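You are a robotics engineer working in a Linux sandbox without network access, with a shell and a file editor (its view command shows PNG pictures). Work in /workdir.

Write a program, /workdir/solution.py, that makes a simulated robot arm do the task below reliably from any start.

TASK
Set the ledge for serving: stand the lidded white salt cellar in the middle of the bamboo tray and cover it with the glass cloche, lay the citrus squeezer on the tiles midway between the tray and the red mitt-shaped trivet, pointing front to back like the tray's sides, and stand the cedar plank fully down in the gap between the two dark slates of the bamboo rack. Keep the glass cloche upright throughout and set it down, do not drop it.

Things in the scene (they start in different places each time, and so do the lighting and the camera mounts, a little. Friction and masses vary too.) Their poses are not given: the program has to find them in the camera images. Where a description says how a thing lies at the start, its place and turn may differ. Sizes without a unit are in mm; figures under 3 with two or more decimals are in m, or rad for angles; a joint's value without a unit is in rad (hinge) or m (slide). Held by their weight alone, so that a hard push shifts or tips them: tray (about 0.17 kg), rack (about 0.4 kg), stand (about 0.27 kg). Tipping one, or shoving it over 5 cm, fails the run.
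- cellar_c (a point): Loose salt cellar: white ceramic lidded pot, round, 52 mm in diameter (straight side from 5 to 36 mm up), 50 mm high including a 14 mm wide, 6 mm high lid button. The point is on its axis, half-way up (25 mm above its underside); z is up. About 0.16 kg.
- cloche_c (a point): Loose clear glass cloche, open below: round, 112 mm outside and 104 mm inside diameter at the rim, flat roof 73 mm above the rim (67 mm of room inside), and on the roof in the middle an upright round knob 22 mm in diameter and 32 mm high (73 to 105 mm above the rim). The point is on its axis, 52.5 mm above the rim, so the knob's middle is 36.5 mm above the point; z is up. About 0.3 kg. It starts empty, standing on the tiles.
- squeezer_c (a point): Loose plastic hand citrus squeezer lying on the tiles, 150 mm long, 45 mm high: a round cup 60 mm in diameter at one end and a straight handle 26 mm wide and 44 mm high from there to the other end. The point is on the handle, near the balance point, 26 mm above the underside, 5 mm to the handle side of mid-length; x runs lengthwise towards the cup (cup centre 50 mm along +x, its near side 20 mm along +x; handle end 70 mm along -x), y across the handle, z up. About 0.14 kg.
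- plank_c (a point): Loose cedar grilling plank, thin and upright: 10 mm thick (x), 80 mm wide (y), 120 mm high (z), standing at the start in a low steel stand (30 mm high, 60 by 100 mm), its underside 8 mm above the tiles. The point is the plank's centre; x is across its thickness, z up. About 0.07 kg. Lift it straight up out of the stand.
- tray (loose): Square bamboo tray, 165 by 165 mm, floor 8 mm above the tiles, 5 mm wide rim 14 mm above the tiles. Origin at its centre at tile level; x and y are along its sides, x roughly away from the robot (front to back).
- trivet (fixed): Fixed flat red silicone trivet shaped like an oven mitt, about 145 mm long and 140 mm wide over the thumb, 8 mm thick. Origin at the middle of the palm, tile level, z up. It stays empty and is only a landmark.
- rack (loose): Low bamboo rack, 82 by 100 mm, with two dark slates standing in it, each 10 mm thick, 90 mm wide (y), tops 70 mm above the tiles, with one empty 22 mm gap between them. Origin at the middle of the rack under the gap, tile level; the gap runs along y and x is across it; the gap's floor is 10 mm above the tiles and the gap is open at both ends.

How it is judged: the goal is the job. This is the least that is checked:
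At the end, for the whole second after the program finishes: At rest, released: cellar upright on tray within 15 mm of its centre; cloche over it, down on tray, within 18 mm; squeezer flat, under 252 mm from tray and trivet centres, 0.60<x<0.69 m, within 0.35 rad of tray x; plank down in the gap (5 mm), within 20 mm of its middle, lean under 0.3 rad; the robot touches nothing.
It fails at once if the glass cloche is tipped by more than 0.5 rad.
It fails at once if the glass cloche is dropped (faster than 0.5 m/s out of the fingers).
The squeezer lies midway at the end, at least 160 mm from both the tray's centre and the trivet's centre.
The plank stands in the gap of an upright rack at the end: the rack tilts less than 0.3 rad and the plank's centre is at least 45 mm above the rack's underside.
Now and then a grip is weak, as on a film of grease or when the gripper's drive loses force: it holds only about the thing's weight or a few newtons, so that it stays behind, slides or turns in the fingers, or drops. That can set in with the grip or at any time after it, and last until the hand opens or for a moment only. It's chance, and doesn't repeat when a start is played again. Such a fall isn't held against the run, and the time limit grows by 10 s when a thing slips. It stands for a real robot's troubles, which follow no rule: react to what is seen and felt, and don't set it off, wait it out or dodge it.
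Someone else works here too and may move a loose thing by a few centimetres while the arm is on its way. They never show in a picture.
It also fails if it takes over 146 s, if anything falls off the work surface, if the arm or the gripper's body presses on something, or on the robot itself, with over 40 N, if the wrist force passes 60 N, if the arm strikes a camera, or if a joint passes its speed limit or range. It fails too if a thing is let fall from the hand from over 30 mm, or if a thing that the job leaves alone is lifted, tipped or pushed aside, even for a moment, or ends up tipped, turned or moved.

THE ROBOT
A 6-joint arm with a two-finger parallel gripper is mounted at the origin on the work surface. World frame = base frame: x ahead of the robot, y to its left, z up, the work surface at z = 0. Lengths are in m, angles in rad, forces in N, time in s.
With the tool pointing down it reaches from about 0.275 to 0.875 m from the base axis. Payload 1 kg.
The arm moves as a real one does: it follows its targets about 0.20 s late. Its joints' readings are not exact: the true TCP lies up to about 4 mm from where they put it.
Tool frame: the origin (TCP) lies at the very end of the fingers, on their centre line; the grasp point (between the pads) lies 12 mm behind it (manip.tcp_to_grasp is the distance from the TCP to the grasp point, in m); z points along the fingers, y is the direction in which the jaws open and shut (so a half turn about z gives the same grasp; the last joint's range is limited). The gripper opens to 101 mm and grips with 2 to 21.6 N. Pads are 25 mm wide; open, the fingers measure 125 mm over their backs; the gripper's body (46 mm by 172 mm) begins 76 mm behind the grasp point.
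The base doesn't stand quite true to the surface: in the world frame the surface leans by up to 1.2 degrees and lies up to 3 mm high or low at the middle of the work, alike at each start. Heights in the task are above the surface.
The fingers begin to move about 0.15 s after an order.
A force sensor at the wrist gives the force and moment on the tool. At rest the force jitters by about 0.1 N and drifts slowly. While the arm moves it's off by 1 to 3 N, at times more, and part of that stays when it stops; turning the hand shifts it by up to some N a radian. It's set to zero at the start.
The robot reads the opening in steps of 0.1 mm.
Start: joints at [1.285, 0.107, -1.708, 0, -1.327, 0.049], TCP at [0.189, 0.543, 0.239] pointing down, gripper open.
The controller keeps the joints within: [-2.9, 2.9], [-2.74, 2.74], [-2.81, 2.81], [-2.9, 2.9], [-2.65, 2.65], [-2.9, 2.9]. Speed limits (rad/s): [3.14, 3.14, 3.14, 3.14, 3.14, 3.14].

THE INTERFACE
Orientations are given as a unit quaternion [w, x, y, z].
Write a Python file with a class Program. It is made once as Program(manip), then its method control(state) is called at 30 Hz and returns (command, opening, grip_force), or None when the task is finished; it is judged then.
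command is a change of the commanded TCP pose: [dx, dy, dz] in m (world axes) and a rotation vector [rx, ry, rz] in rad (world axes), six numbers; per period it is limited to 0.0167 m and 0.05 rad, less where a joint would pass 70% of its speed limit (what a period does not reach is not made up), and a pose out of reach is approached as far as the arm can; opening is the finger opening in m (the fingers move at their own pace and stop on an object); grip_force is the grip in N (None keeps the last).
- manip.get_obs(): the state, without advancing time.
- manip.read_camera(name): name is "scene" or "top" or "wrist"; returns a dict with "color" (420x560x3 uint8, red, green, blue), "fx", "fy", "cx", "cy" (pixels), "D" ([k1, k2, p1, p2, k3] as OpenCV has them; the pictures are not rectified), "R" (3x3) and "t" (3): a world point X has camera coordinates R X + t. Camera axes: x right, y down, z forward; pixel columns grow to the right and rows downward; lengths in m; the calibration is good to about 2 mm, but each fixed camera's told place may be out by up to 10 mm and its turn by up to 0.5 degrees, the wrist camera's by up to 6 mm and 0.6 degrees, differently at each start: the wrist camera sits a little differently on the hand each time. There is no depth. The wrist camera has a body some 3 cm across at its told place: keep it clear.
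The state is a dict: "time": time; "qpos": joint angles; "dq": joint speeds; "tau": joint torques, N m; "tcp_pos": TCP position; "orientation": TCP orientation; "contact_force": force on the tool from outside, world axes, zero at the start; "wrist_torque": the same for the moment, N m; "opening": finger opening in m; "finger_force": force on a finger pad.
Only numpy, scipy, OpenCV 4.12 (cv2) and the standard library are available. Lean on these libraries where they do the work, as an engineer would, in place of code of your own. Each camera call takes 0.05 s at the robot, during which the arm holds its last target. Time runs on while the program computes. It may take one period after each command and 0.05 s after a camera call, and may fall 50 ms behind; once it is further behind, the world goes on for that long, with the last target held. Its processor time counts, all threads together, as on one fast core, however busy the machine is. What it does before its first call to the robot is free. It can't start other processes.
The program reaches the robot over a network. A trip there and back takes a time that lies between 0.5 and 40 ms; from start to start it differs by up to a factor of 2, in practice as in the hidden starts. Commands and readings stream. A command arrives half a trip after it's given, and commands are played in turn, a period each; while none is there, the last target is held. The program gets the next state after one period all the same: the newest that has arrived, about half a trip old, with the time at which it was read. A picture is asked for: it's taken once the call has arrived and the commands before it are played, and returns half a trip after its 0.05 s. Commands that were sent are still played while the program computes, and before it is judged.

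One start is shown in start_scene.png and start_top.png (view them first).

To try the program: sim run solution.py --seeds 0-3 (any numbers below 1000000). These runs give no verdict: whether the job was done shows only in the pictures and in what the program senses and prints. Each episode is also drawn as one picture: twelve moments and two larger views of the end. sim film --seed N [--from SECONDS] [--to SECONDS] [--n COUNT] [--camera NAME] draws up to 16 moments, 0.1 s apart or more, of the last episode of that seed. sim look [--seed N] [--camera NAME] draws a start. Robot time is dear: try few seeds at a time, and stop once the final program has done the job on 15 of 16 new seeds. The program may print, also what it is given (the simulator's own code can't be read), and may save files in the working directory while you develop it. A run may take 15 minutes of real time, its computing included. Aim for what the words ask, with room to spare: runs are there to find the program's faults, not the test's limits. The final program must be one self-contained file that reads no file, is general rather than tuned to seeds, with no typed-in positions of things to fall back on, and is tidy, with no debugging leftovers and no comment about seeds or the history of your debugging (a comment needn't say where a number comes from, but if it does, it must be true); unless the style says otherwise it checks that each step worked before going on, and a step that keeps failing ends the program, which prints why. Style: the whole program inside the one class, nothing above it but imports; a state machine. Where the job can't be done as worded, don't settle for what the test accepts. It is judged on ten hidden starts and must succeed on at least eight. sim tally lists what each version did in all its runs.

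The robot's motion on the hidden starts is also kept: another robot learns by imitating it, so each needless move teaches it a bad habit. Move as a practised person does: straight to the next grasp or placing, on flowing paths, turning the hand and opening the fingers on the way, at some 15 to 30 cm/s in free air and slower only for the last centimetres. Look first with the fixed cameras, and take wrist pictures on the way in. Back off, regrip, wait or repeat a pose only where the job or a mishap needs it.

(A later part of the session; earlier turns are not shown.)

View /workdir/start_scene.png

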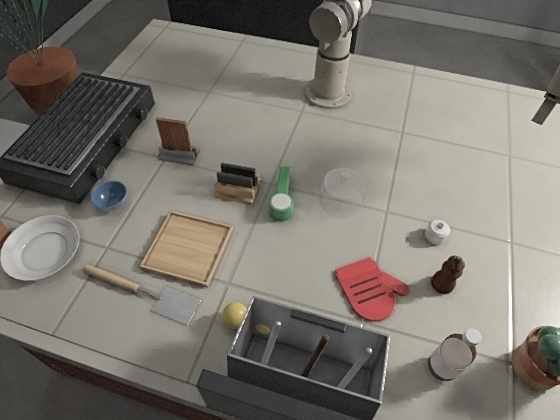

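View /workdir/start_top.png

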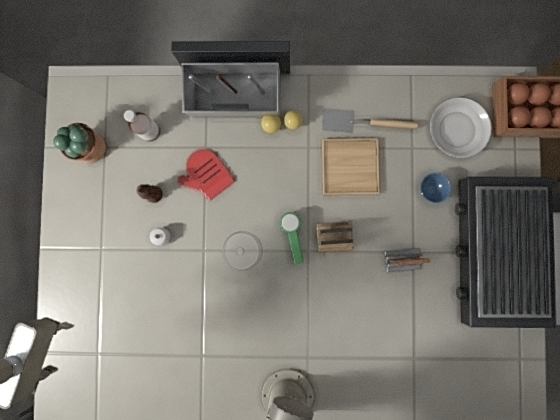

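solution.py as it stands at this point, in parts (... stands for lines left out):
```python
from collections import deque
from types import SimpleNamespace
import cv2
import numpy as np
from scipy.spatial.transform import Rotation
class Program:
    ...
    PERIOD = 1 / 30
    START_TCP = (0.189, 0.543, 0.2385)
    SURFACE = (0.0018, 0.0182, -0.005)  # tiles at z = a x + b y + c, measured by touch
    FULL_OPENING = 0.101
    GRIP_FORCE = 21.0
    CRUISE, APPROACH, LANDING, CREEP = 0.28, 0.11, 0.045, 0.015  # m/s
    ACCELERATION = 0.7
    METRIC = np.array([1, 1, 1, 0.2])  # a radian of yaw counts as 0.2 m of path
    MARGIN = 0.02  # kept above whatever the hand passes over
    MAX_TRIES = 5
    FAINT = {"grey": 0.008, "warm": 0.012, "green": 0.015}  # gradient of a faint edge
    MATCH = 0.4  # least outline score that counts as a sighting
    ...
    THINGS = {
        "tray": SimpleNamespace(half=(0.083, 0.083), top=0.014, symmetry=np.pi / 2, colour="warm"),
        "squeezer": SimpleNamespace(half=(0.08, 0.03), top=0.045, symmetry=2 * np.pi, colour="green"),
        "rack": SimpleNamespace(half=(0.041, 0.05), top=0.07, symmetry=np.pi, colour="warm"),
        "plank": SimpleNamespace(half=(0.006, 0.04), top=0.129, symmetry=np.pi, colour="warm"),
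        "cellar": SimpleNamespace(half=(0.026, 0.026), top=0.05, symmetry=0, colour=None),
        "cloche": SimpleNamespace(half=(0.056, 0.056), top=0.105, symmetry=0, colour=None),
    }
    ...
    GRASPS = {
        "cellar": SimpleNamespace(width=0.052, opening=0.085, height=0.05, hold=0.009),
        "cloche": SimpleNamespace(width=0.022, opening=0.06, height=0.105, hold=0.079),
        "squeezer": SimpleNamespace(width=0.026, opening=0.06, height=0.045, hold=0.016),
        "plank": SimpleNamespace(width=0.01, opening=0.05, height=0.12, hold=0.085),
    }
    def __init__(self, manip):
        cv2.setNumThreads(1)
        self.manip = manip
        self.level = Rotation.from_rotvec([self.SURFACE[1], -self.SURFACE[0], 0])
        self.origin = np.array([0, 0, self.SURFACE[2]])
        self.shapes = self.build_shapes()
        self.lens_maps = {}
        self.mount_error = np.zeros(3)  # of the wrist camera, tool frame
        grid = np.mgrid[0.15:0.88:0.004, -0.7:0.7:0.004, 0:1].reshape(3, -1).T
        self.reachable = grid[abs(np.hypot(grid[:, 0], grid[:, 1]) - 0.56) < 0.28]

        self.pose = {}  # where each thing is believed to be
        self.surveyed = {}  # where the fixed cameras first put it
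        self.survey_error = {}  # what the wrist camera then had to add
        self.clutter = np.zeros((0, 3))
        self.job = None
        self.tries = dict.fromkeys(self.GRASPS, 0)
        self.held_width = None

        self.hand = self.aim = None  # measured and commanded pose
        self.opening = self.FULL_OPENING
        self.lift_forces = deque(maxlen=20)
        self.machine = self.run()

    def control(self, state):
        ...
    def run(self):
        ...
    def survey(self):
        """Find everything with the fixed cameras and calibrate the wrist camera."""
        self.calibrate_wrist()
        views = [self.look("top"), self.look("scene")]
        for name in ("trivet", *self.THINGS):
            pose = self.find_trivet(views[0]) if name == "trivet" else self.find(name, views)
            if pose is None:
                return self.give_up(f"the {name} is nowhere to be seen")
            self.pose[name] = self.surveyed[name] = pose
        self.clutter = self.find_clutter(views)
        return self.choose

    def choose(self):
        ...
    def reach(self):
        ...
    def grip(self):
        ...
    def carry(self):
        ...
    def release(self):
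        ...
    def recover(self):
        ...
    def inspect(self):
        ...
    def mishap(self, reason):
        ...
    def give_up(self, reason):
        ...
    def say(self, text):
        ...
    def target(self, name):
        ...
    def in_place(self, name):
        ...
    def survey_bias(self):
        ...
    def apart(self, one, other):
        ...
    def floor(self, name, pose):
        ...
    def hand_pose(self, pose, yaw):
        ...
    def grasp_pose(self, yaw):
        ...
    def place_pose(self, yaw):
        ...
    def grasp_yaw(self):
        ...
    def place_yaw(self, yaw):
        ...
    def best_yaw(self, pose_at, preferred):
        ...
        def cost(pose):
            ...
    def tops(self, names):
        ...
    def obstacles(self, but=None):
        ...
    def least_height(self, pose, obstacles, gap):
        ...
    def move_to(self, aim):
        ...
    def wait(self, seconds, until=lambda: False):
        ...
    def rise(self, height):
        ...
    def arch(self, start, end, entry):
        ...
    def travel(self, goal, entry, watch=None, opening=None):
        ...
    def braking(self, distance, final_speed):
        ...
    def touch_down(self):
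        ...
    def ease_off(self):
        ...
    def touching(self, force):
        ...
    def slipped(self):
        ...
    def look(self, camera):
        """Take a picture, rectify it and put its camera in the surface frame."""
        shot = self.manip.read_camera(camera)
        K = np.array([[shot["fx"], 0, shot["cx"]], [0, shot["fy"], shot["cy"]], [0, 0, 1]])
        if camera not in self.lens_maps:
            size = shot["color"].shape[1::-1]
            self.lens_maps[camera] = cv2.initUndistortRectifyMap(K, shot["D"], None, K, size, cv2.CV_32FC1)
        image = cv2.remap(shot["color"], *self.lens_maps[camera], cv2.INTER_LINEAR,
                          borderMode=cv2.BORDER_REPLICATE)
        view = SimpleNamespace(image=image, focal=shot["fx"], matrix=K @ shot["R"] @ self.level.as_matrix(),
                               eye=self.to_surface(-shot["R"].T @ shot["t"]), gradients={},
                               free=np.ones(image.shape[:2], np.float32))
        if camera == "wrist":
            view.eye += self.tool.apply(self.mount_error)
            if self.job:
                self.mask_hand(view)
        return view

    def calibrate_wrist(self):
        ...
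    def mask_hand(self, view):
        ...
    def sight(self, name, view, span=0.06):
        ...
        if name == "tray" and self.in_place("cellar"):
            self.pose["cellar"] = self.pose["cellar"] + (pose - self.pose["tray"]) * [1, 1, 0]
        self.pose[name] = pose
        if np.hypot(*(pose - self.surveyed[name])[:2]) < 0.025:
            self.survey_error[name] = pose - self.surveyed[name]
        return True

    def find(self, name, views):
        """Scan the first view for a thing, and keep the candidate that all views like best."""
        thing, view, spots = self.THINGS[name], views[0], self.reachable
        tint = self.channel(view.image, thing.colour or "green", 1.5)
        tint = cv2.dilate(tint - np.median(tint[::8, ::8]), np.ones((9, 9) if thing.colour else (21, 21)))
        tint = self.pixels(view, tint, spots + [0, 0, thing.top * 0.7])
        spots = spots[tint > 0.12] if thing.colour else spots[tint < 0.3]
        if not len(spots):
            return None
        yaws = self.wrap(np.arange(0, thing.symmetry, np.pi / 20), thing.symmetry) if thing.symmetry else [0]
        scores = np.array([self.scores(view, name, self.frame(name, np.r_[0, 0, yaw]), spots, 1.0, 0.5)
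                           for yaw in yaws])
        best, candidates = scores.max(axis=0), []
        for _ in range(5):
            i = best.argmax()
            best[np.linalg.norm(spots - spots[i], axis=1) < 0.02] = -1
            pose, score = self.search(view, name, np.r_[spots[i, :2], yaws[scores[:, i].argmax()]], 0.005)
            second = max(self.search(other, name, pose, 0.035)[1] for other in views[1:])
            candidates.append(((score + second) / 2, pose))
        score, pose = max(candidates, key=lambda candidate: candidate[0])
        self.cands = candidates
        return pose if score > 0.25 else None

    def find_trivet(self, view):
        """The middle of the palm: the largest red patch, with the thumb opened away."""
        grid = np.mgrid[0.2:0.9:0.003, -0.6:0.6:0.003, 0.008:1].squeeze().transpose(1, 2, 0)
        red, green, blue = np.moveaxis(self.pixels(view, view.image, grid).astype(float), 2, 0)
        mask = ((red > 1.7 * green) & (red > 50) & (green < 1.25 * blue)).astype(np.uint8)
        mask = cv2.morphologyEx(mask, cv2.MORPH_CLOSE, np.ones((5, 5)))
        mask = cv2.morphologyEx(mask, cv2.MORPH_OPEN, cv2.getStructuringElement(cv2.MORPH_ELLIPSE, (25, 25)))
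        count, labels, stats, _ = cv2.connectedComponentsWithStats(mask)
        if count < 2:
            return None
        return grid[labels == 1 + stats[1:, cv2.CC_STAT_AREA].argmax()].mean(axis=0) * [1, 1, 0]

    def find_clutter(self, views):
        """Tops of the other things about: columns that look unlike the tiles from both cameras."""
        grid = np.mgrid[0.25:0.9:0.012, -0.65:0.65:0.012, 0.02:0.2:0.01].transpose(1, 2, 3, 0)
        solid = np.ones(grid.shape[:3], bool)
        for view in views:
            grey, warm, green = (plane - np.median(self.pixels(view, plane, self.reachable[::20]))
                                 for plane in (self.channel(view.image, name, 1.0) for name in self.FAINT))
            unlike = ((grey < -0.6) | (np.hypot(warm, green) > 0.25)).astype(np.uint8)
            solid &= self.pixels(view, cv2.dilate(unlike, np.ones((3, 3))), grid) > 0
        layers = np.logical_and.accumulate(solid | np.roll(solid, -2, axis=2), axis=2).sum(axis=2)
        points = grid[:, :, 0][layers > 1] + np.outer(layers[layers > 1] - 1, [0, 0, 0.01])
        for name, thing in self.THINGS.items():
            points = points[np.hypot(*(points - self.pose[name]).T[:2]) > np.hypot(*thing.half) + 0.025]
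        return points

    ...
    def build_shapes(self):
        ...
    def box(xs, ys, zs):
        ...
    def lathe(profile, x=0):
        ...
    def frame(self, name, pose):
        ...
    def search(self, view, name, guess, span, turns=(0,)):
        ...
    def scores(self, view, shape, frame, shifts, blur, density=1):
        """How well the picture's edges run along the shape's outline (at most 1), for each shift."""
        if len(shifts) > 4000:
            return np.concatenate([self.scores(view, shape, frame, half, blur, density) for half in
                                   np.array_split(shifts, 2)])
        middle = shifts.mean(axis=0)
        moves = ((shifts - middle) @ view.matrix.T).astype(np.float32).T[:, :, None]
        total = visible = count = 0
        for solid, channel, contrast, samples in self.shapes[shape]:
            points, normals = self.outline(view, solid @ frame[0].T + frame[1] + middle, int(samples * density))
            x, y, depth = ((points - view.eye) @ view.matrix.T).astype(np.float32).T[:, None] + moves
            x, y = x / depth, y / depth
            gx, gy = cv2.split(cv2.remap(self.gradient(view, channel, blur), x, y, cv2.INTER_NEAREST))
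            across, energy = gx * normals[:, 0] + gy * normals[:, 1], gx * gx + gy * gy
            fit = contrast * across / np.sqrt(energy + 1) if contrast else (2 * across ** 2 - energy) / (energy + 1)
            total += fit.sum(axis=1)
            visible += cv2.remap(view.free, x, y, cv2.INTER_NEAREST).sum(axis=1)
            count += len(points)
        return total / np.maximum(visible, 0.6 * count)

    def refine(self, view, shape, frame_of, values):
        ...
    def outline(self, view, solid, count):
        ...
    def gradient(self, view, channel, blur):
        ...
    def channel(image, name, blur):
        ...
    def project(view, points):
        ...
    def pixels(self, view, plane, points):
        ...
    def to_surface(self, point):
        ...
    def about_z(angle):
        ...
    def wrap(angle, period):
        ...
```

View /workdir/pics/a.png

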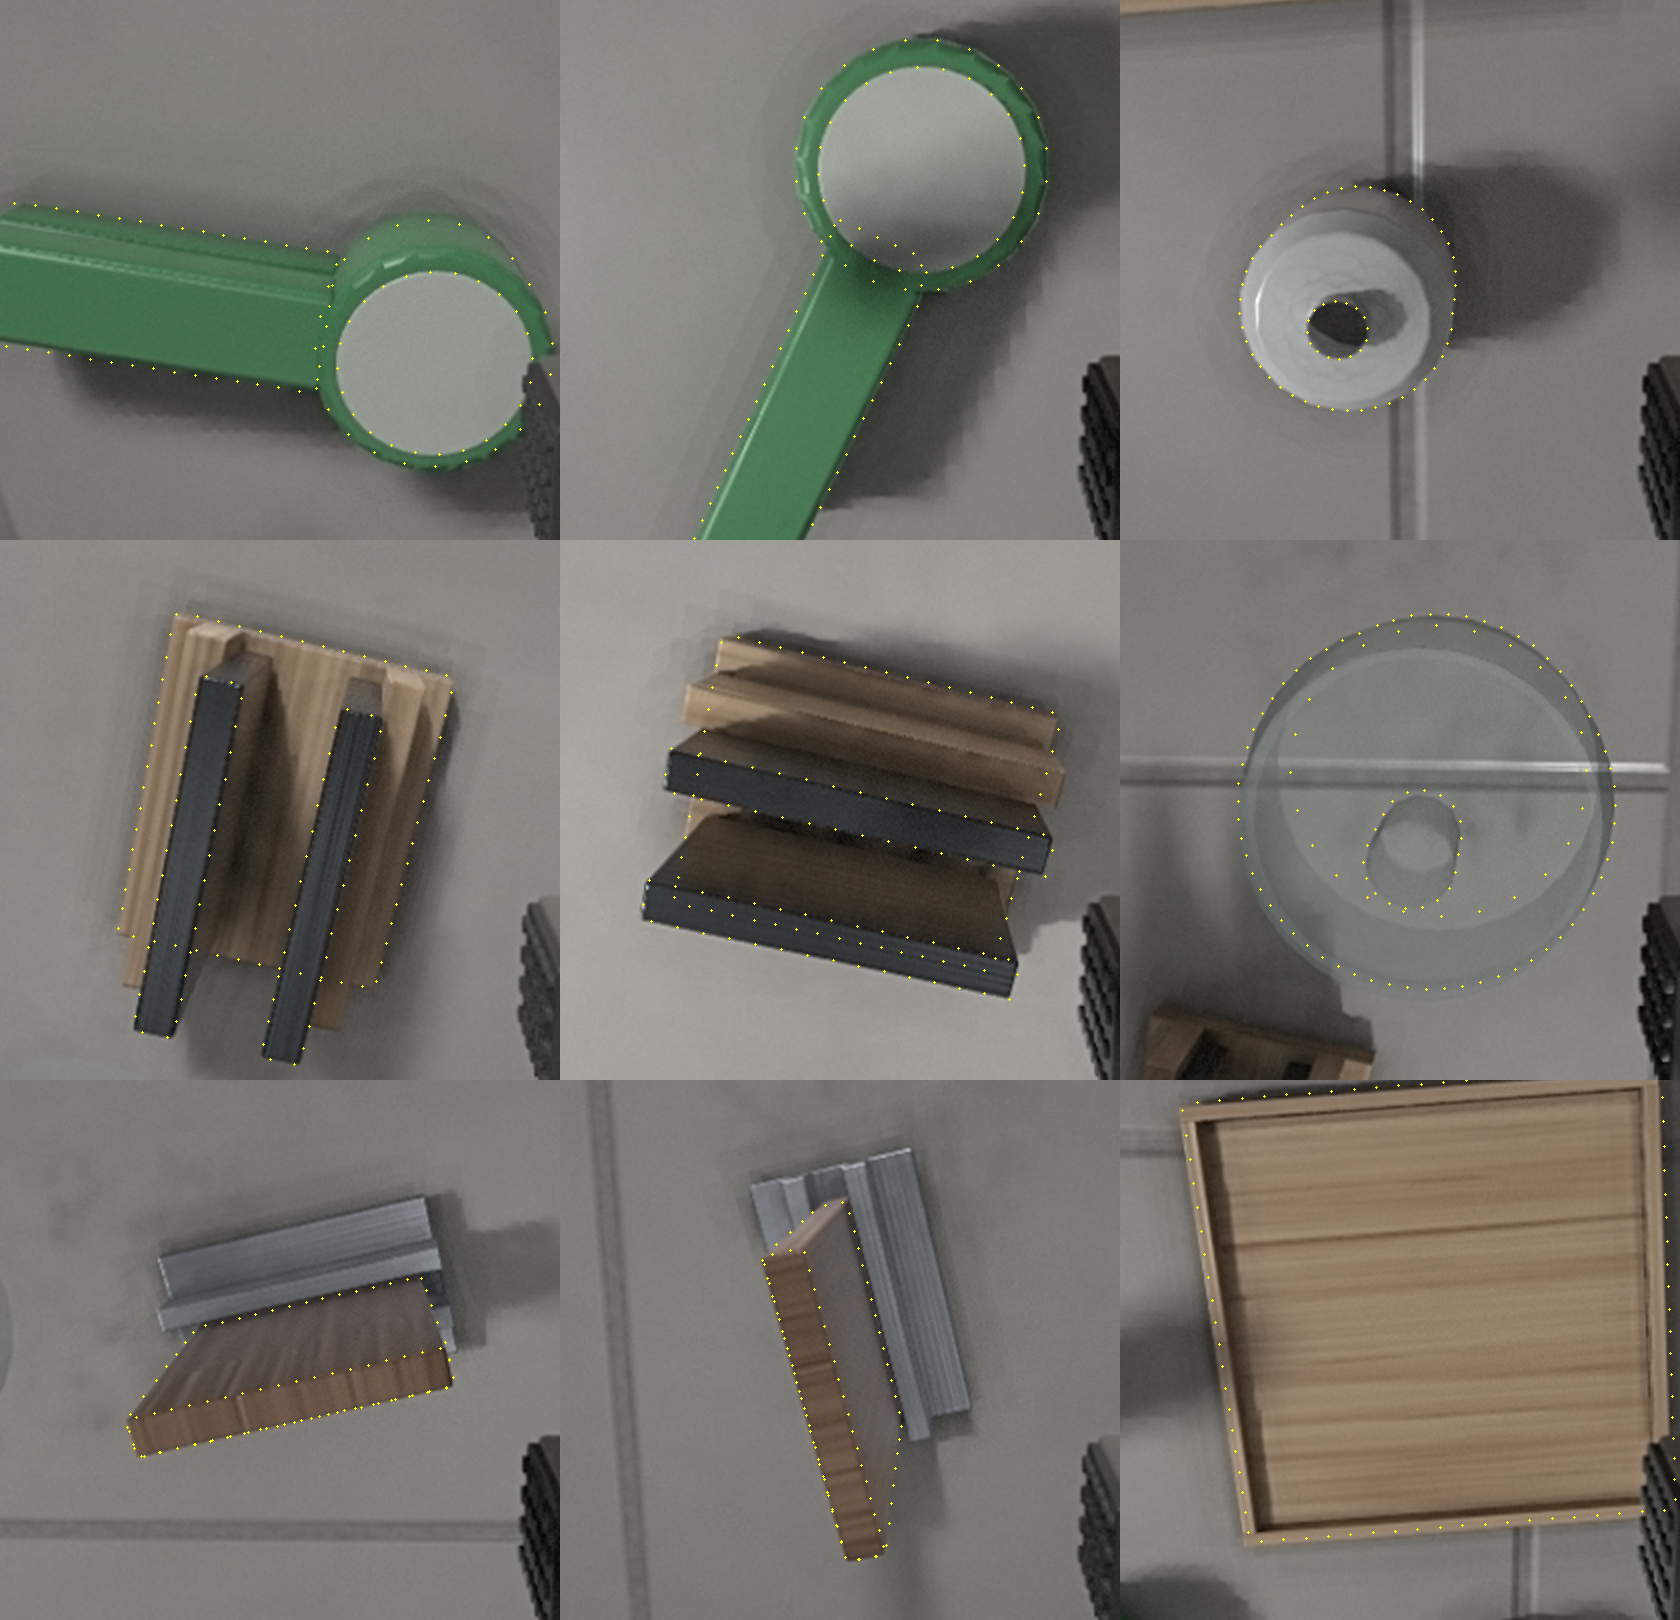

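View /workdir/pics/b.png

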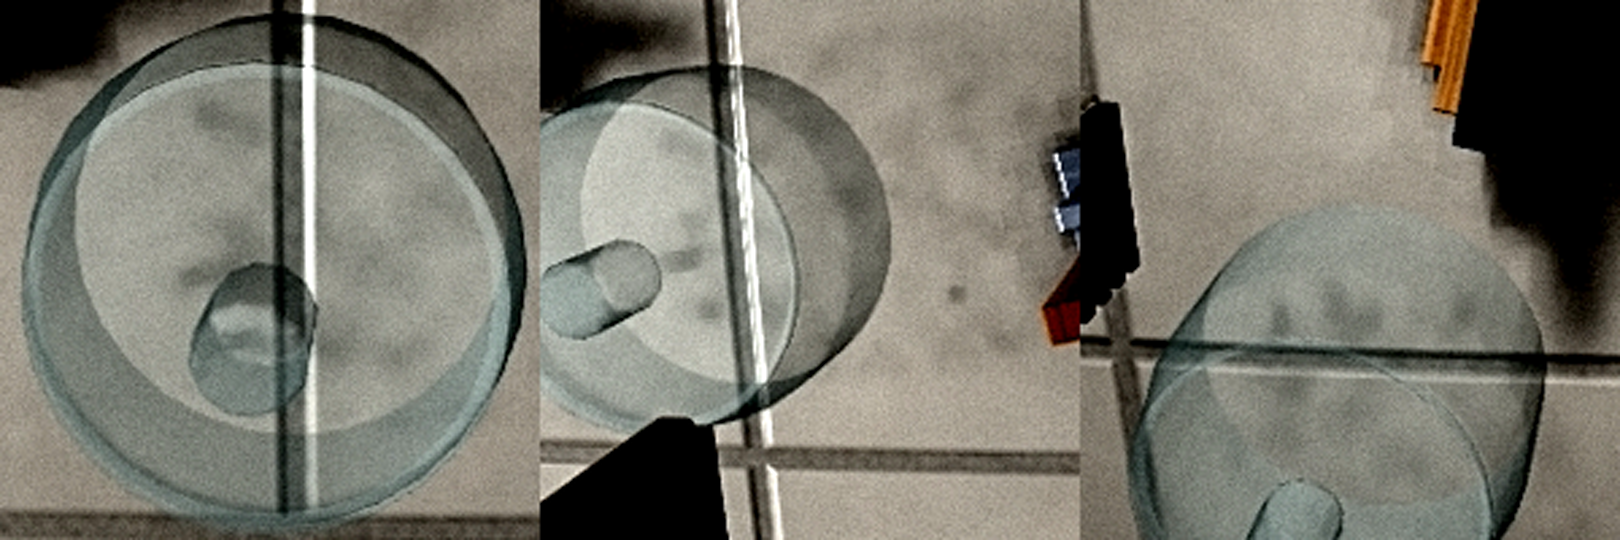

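```bash
cd /workdir; cat > dev/ed.py <<'E'
import re
def load(): return open('/workdir/solution.py').read()
def save(s): open('/workdir/solution.py','w').write(s)
def rep(a,b):
    s=load(); assert s.count(a)==1,(s.count(a),a); save(s.replace(a,b))
def meth(name,new):
    s=load(); m=re.search(r'    def %s\(.*?\n(?=\n    (def |@|# ---)|\Z)'%name,s,re.S); assert m,name
    save(s[:m.start()]+(new.strip('\n')+'\n' if new else '')+s[m.end()+(0 if new else 1):])
E
cat > /tmp/e.py <<'E'
import sys;sys.path.insert(0,'dev')
from ed import *
meth('find','''
    def find(self, name, views):
        """Scan the first view for a thing, and keep the candidate that the other views agree on."""
        thing, view, spots = self.THINGS[name], views[0], self.reachable
        for other, pose in self.pose.items():
            if name not in self.pose or other not in (name, "tray", "trivet", "rack"):
                room = 0.11 if other in ("tray", "trivet") else 0.06
                spots = spots[np.hypot(*(spots - pose).T[:2]) > room]
        grey, warm, green = self.tints(view)
        size = int(0.02 * view.focal / view.eye[2]) | 1
        if thing.colour:
            likely = cv2.dilate(warm if thing.colour == "warm" else green, np.ones((size, size))) > 0.15
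        else:
            likely = cv2.blur(np.float32((grey > -0.6) & (np.hypot(warm, green) < 0.2)), (2 * size, 2 * size)) > 0.7
        spots = spots[self.pixels(view, likely, spots + [0, 0, thing.top * 0.7])]
        if not len(spots):
            return None
        yaws = self.wrap(np.arange(0, thing.symmetry, np.pi / 16), thing.symmetry) if thing.symmetry else [0]
        scores = np.array([self.scores(view, name, self.frame(name, np.r_[0, 0, yaw]), spots, 1.0, 0.5)
                           for yaw in yaws])
        best, candidates = scores.max(axis=0), []
        worthy = 0.6 * best.max()
        while len(candidates) < 6 and best.max() >= worthy:
            i = best.argmax()
            best[np.linalg.norm(spots - spots[i], axis=1) < 0.02] = -1
            pose, score = self.search(view, name, np.r_[spots[i, :2], yaws[scores[:, i].argmax()]], 0.005)
            second = max(self.search(other, name, pose, 0.009 if "tray" in self.pose else 0.04)[1] for other in views[1:])
            candidates.append(((score + second) / 2, pose))
        score, pose = max(candidates, key=lambda candidate: candidate[0])
        self.cands = candidates
        return pose if score > 0.25 else None

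    def tints(self, view):
        """Brightness, warmth and greenness relative to the tiles."""
        if view.tints is None:
            planes = [self.channel(view.image, name, 1.0) for name in self.FAINT]
            view.tints = [plane - np.median(plane[100:340:4, 100:460:4]) for plane in planes]
        return view.tints
''')
rep('gradients={},\n','gradients={}, tints=None,\n')
rep('''        red, green, blue = np.moveaxis(self.pixels(view, view.image, grid).astype(float), 2, 0)
        mask = ((red > 1.7 * green) & (red > 50) & (green < 1.25 * blue)).astype(np.uint8)
''','''        _, warm, green = self.tints(view)
        mask = self.pixels(view, (green < -0.25) & (green < -0.7 * warm), grid).astype(np.uint8)
''')
rep('''            grey, warm, green = (plane - np.median(self.pixels(view, plane, self.reachable[::20]))
                                 for plane in (self.channel(view.image, name, 1.0) for name in self.FAINT))
''','''            grey, warm, green = self.tints(view)
''')
rep('''            self.pose[name] = self.surveyed[name] = pose
''','''            self.pose[name] = self.surveyed[name] = pose
            if name == "tray":
                views[1].eye += (pose - self.search(views[1], name, pose, 0.04)[0]) * [1, 1, 0]
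''')
rep('''        grid = np.mgrid[0.15:0.88:0.004, -0.7:0.7:0.004, 0:1].reshape(3, -1).T
''','''        grid = np.mgrid[0.2:0.88:0.004, -0.7:0.7:0.004, 0:1].T.reshape(-1, 3)
''')
rep('''        if len(shifts) > 4000:
            return np.concatenate([self.scores(view, shape, frame, half, blur, density) for half in
                                   np.array_split(shifts, 2)])
''','''        if np.ptp(shifts[:, 1]) > 0.2:  # the outline changes with the side it is seen from
            scores, left = np.empty(len(shifts)), shifts[:, 1] > shifts[:, 1].mean()
            for side in (left, ~left):
                scores[side] = self.scores(view, shape, frame, shifts[side], blur, density)
            return scores
''')
E
python3 /tmp/e.py; OPENBLAS_NUM_THREADS=1 python3 dev/t2.py
```

```text
0 0.79 [ 3.9 -1.5  2.8] tra 0.83/0.00 squ 0.71/0.42 rac 0.72/0.63 pla 0.84/0.42 cel 0.66/0.52 clo 0.68/0.00 768
1 0.68 [3.5 4.5 1.2] tra 0.95/0.00 squ 0.71/0.44 rac 0.66/0.53 pla 0.79/0.41 cel 0.68/0.27 clo 0.57/0.00 894
2 0.83 [ 6.2  0.5 -4.6] tra 0.96/0.00 squ 0.74/0.44 rac 0.74/0.52 pla 0.84/0.32 cel 0.55/0.47 clo 0.78/0.00 907
3 0.83 [ 1.8  1.2 -0.4] tra 0.96/0.00 squ 0.73/0.44 rac 0.78/0.60 pla 0.80/0.43 cel 0.58/0.52 clo 0.33/0.25 882
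4 0.71 [-0.1 -0.2 -5.6] tra 0.81/0.54 squ 0.68/0.40 rac 0.74/0.59 pla 0.83/0.79 cel 0.58/0.47 clo 0.53/0.26 831
5 0.65 [-4.  -1.2 -2. ] tra 0.95/0.00 squ 0.73/0.41 rac 0.69/0.51 pla 0.87/0.37 cel 0.84/0.00 clo 0.57/0.00 907
6 0.72 [ 1.  -1.5  5. ] tra 0.96/0.00 squ 0.72/0.44 rac 0.73/0.46 pla 0.86/0.54 cel 0.58/0.00 clo 0.54/0.00 753
7 1.01 [0.5 2.3 3.3] tra 0.96/0.00 squ 0.74/0.43 rac 0.67/0.49 pla 0.80/0.78 cel 0.65/0.00 clo 0.56/0.00 875
8 1.01 [2.2 2.6 2.1] tra 0.95/0.00 squ 0.71/0.40 rac 0.74/0.54 pla 0.86/0.51 cel 0.59/0.31 clo 0.40/0.22 733
9 1.02 [ 0.6 -2.2  2. ] tra 0.96/0.00 squ 0.71/0.43 rac 0.85/0.69 pla 0.83/0.36 cel 0.57/0.54 clo 0.66/0.00 876
10 0.76 [ 4.6  4.  -3.8] tra 0.96/0.00 squ 0.69/0.41 rac 0.76/0.59 pla 0.80/0.37 cel 0.55/0.54 clo 0.55/0.00 826
11 0.81 [ 5.3 -1.6 -1.8] tra 0.96/0.00 squ 0.75/0.46 rac 0.66/0.61 pla 0.82/0.34 cel 0.55/0.52 clo 0.57/0.00 790
12 0.75 [-1.4  0.8  4.6] tra 0.96/0.00 squ 0.74/0.45 rac 0.70/0.57 pla 0.78/0.33 cel 0.76/0.57 clo 0.60/0.00 820
13 0.84 [ 0.6 -2.8  3.2] tra 0.96/0.00 squ 0.71/0.44 rac 0.80/0.52 pla 0.85/0.78 cel 0.70/0.51 clo 0.71/0.00 680
14 0.80 [ 3.1 -1.1  1.8] tra 0.95/0.00 squ 0.72/0.44 rac 0.69/0.62 pla 0.88/0.78 cel 0.71/0.00 clo 0.63/0.00 883
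15 0.97 [-0.1  5.8  3.8] tra 0.94/0.00 squ 0.72/0.44 rac 0.68/0.53 pla 0.84/0.32 cel 0.68/0.55 clo 0.65/0.00 739
16 0.78 [3.9 1.4 3.7] tra 0.96/0.00 squ 0.72/0.42 rac 0.71/0.46 pla 0.86/0.75 cel 0.68/0.59 clo 0.56/0.00 796
17 0.95 [-2.8  1.4  4.6] tra 0.95/0.00 squ 0.74/0.46 rac 0.46/0.39 pla 0.87/0.33 cel 0.63/0.49 clo 0.65/0.00 859
18 1.05 [ 3.8 -0.6  4.8] tra 0.95/0.00 squ 0.75/0.45 rac 0.68/0.60 pla 0.81/0.43 cel 0.63/0.54 clo 0.31/0.27 863
19 0.80 [ 2.9  4.5 -3.3] tra 0.97/0.00 squ 0.68/0.43 rac 0.76/0.57 pla 0.86/0.29 cel 0.66/0.58 clo 0.66/0.00 846
20 0.83 [ 0.8 -0.3  1.7] tra 0.96/0.00 squ 0.70/0.44 rac 0.71/0.57 pla 0.80/0.34 cel 0.61/0.30 clo 0.49/0.18 734
21 0.63 [-0.9 -0.2  0.6] tra 0.96/0.00 squ 0.73/0.45 rac 0.69/0.48 pla 0.38/0.32 cel 0.76/0.00 clo 0.53/0.27 796
22 0.88 [ 3.2 -0.5 -2. ] tra 0.94/0.00 squ 0.74/0.45 rac 0.68/0.55 pla 0.84/0.77 cel 0.56/0.54 clo 0.65/0.00 769
23 1.04 [ 2.5 -0.6  3.9] tra 0.90/0.00 squ 0.69/0.40 rac 0.75/0.48 pla 0.88/0.59 cel 0.56/0.43 clo 0.67/0.00 829
24 0.72 [-3.5  4.8 -2.9] tra 0.95/0.00 squ 0.73/0.45 rac 0.73/0.54 pla 0.31/0.30 cel 0.55/0.46 clo 0.62/0.00 831
25 1.08 [3.5 4.1 1.3] tra 0.95/0.00 squ 0.71/0.42 rac 0.67/0.54 pla 0.84/0.41 cel 0.65/0.55 clo 0.41/0.29 907
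26 0.72 [4.9 1.5 2.2] tra 0.95/0.00 squ 0.69/0.43 rac 0.61/0.58 pla 0.88/0.52 cel 0.70/0.36 clo 0.73/0.00 851
27 0.92 [ 0.4 -3.3 -1.9] tra 0.96/0.00 squ 0.69/0.42 rac 0.77/0.64 pla 0.78/0.42 cel 0.61/0.53 clo 0.69/0.00 831
28 0.96 [-2.3  3.2 -1.4] tra 0.81/0.00 squ 0.70/0.41 rac 0.79/0.63 pla 0.79/0.30 cel 0.63/0.26 clo 0.77/0.00 802
29 1.09 [ 4.6 -0.6  1.9] tra 0.96/0.00 squ 0.72/0.41 rac 0.68/0.54 pla 0.87/0.79 cel 0.58/0.58 clo 0.43/0.23 823
30 1.13 [ 3.9  0.1 -1.6] tra 0.95/0.00 squ 0.71/0.42 rac 0.70/0.56 pla 0.86/0.50 cel 0.72/0.59 clo 0.31/0.25 733
31 1.06 [-1.3 -4.8 -0.4] tra 0.95/0.00 squ 0.70/0.44 rac 0.75/0.51 pla 0.80/0.41 cel 0.69/0.55 clo 0.53/0.00 793
32 1.05 [ 0.7  2.1 -0.5] tra 0.96/0.00 squ 0.72/0.44 rac 0.75/0.58 pla 0.85/0.25 cel 0.62/0.52 clo 0.67/0.00 941
33 0.82 [-5.1  0.3 -0. ] tra 0.96/0.00 squ 0.74/0.42 rac 0.66/0.52 pla 0.81/0.34 cel 0.56/0.55 clo 0.68/0.00 891
34 0.88 [4.4 2.8 0.9] tra 0.95/0.52 squ 0.71/0.44 rac 0.71/0.57 pla 0.80/0.55 cel 0.54/0.53 clo 0.73/0.00 760
35 0.94 [ 4.6 -0.9 -3.1] tra 0.95/0.00 squ 0.69/0.43 rac 0.59/0.40 pla 0.86/0.81 cel 0.67/0.51 clo 0.59/0.00 779
36 0.82 [-0.1 -2.1 -2.5] tra 0.95/0.00 squ 0.71/0.44 rac 0.64/0.51 pla 0.81/0.74 cel 0.64/0.31 clo 0.54/0.00 808
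37 1.04 [ 2.   1.9 -3.5] tra 0.94/0.00 squ 0.72/0.40 rac 0.70/0.57 pla 0.79/0.54 cel 0.70/0.00 clo 0.42/0.23 808
38 0.80 [ 3.3 -0.8  2.3] tra 0.95/0.00 squ 0.70/0.41 rac 0.67/0.53 pla 0.86/0.41 cel 0.65/0.30 clo 0.56/0.00 829
39 0.65 [-1.2 -2.6 -0.5] tra 0.95/0.00 squ 0.70/0.41 rac 0.74/0.55 pla 0.84/0.76 cel 0.58/0.51 clo 0.73/0.00 757
trivet [ 576.4 -255.6    0. ] [690.1 267.5   0. ]
tray [ 566.3 -284.1 -160.5] [697.9 264.4 134.7]
squeezer [ 328.2 -421.  -574.1] [484.2 414.2 663.4]
rack [ 346.1 -365.1 -347.3] [507.4 416.5 348.7]
plank [ 352.8 -402.6 -439.1] [775.5 368.1 338.4]
cellar [ 341.6 -399.3   -0. ] [634.4 406.8   0. ]
cloche [ 359.  -404.5    0. ] [508.4 423.8   0. ]
mid [ 577.5  -41.8 -160.5] [674.6  53.7 134.7]
half [163.2   0.    0. ] [252.6   0.    0. ]
```

View /workdir/pics/a.png

View /workdir/pics/b.png

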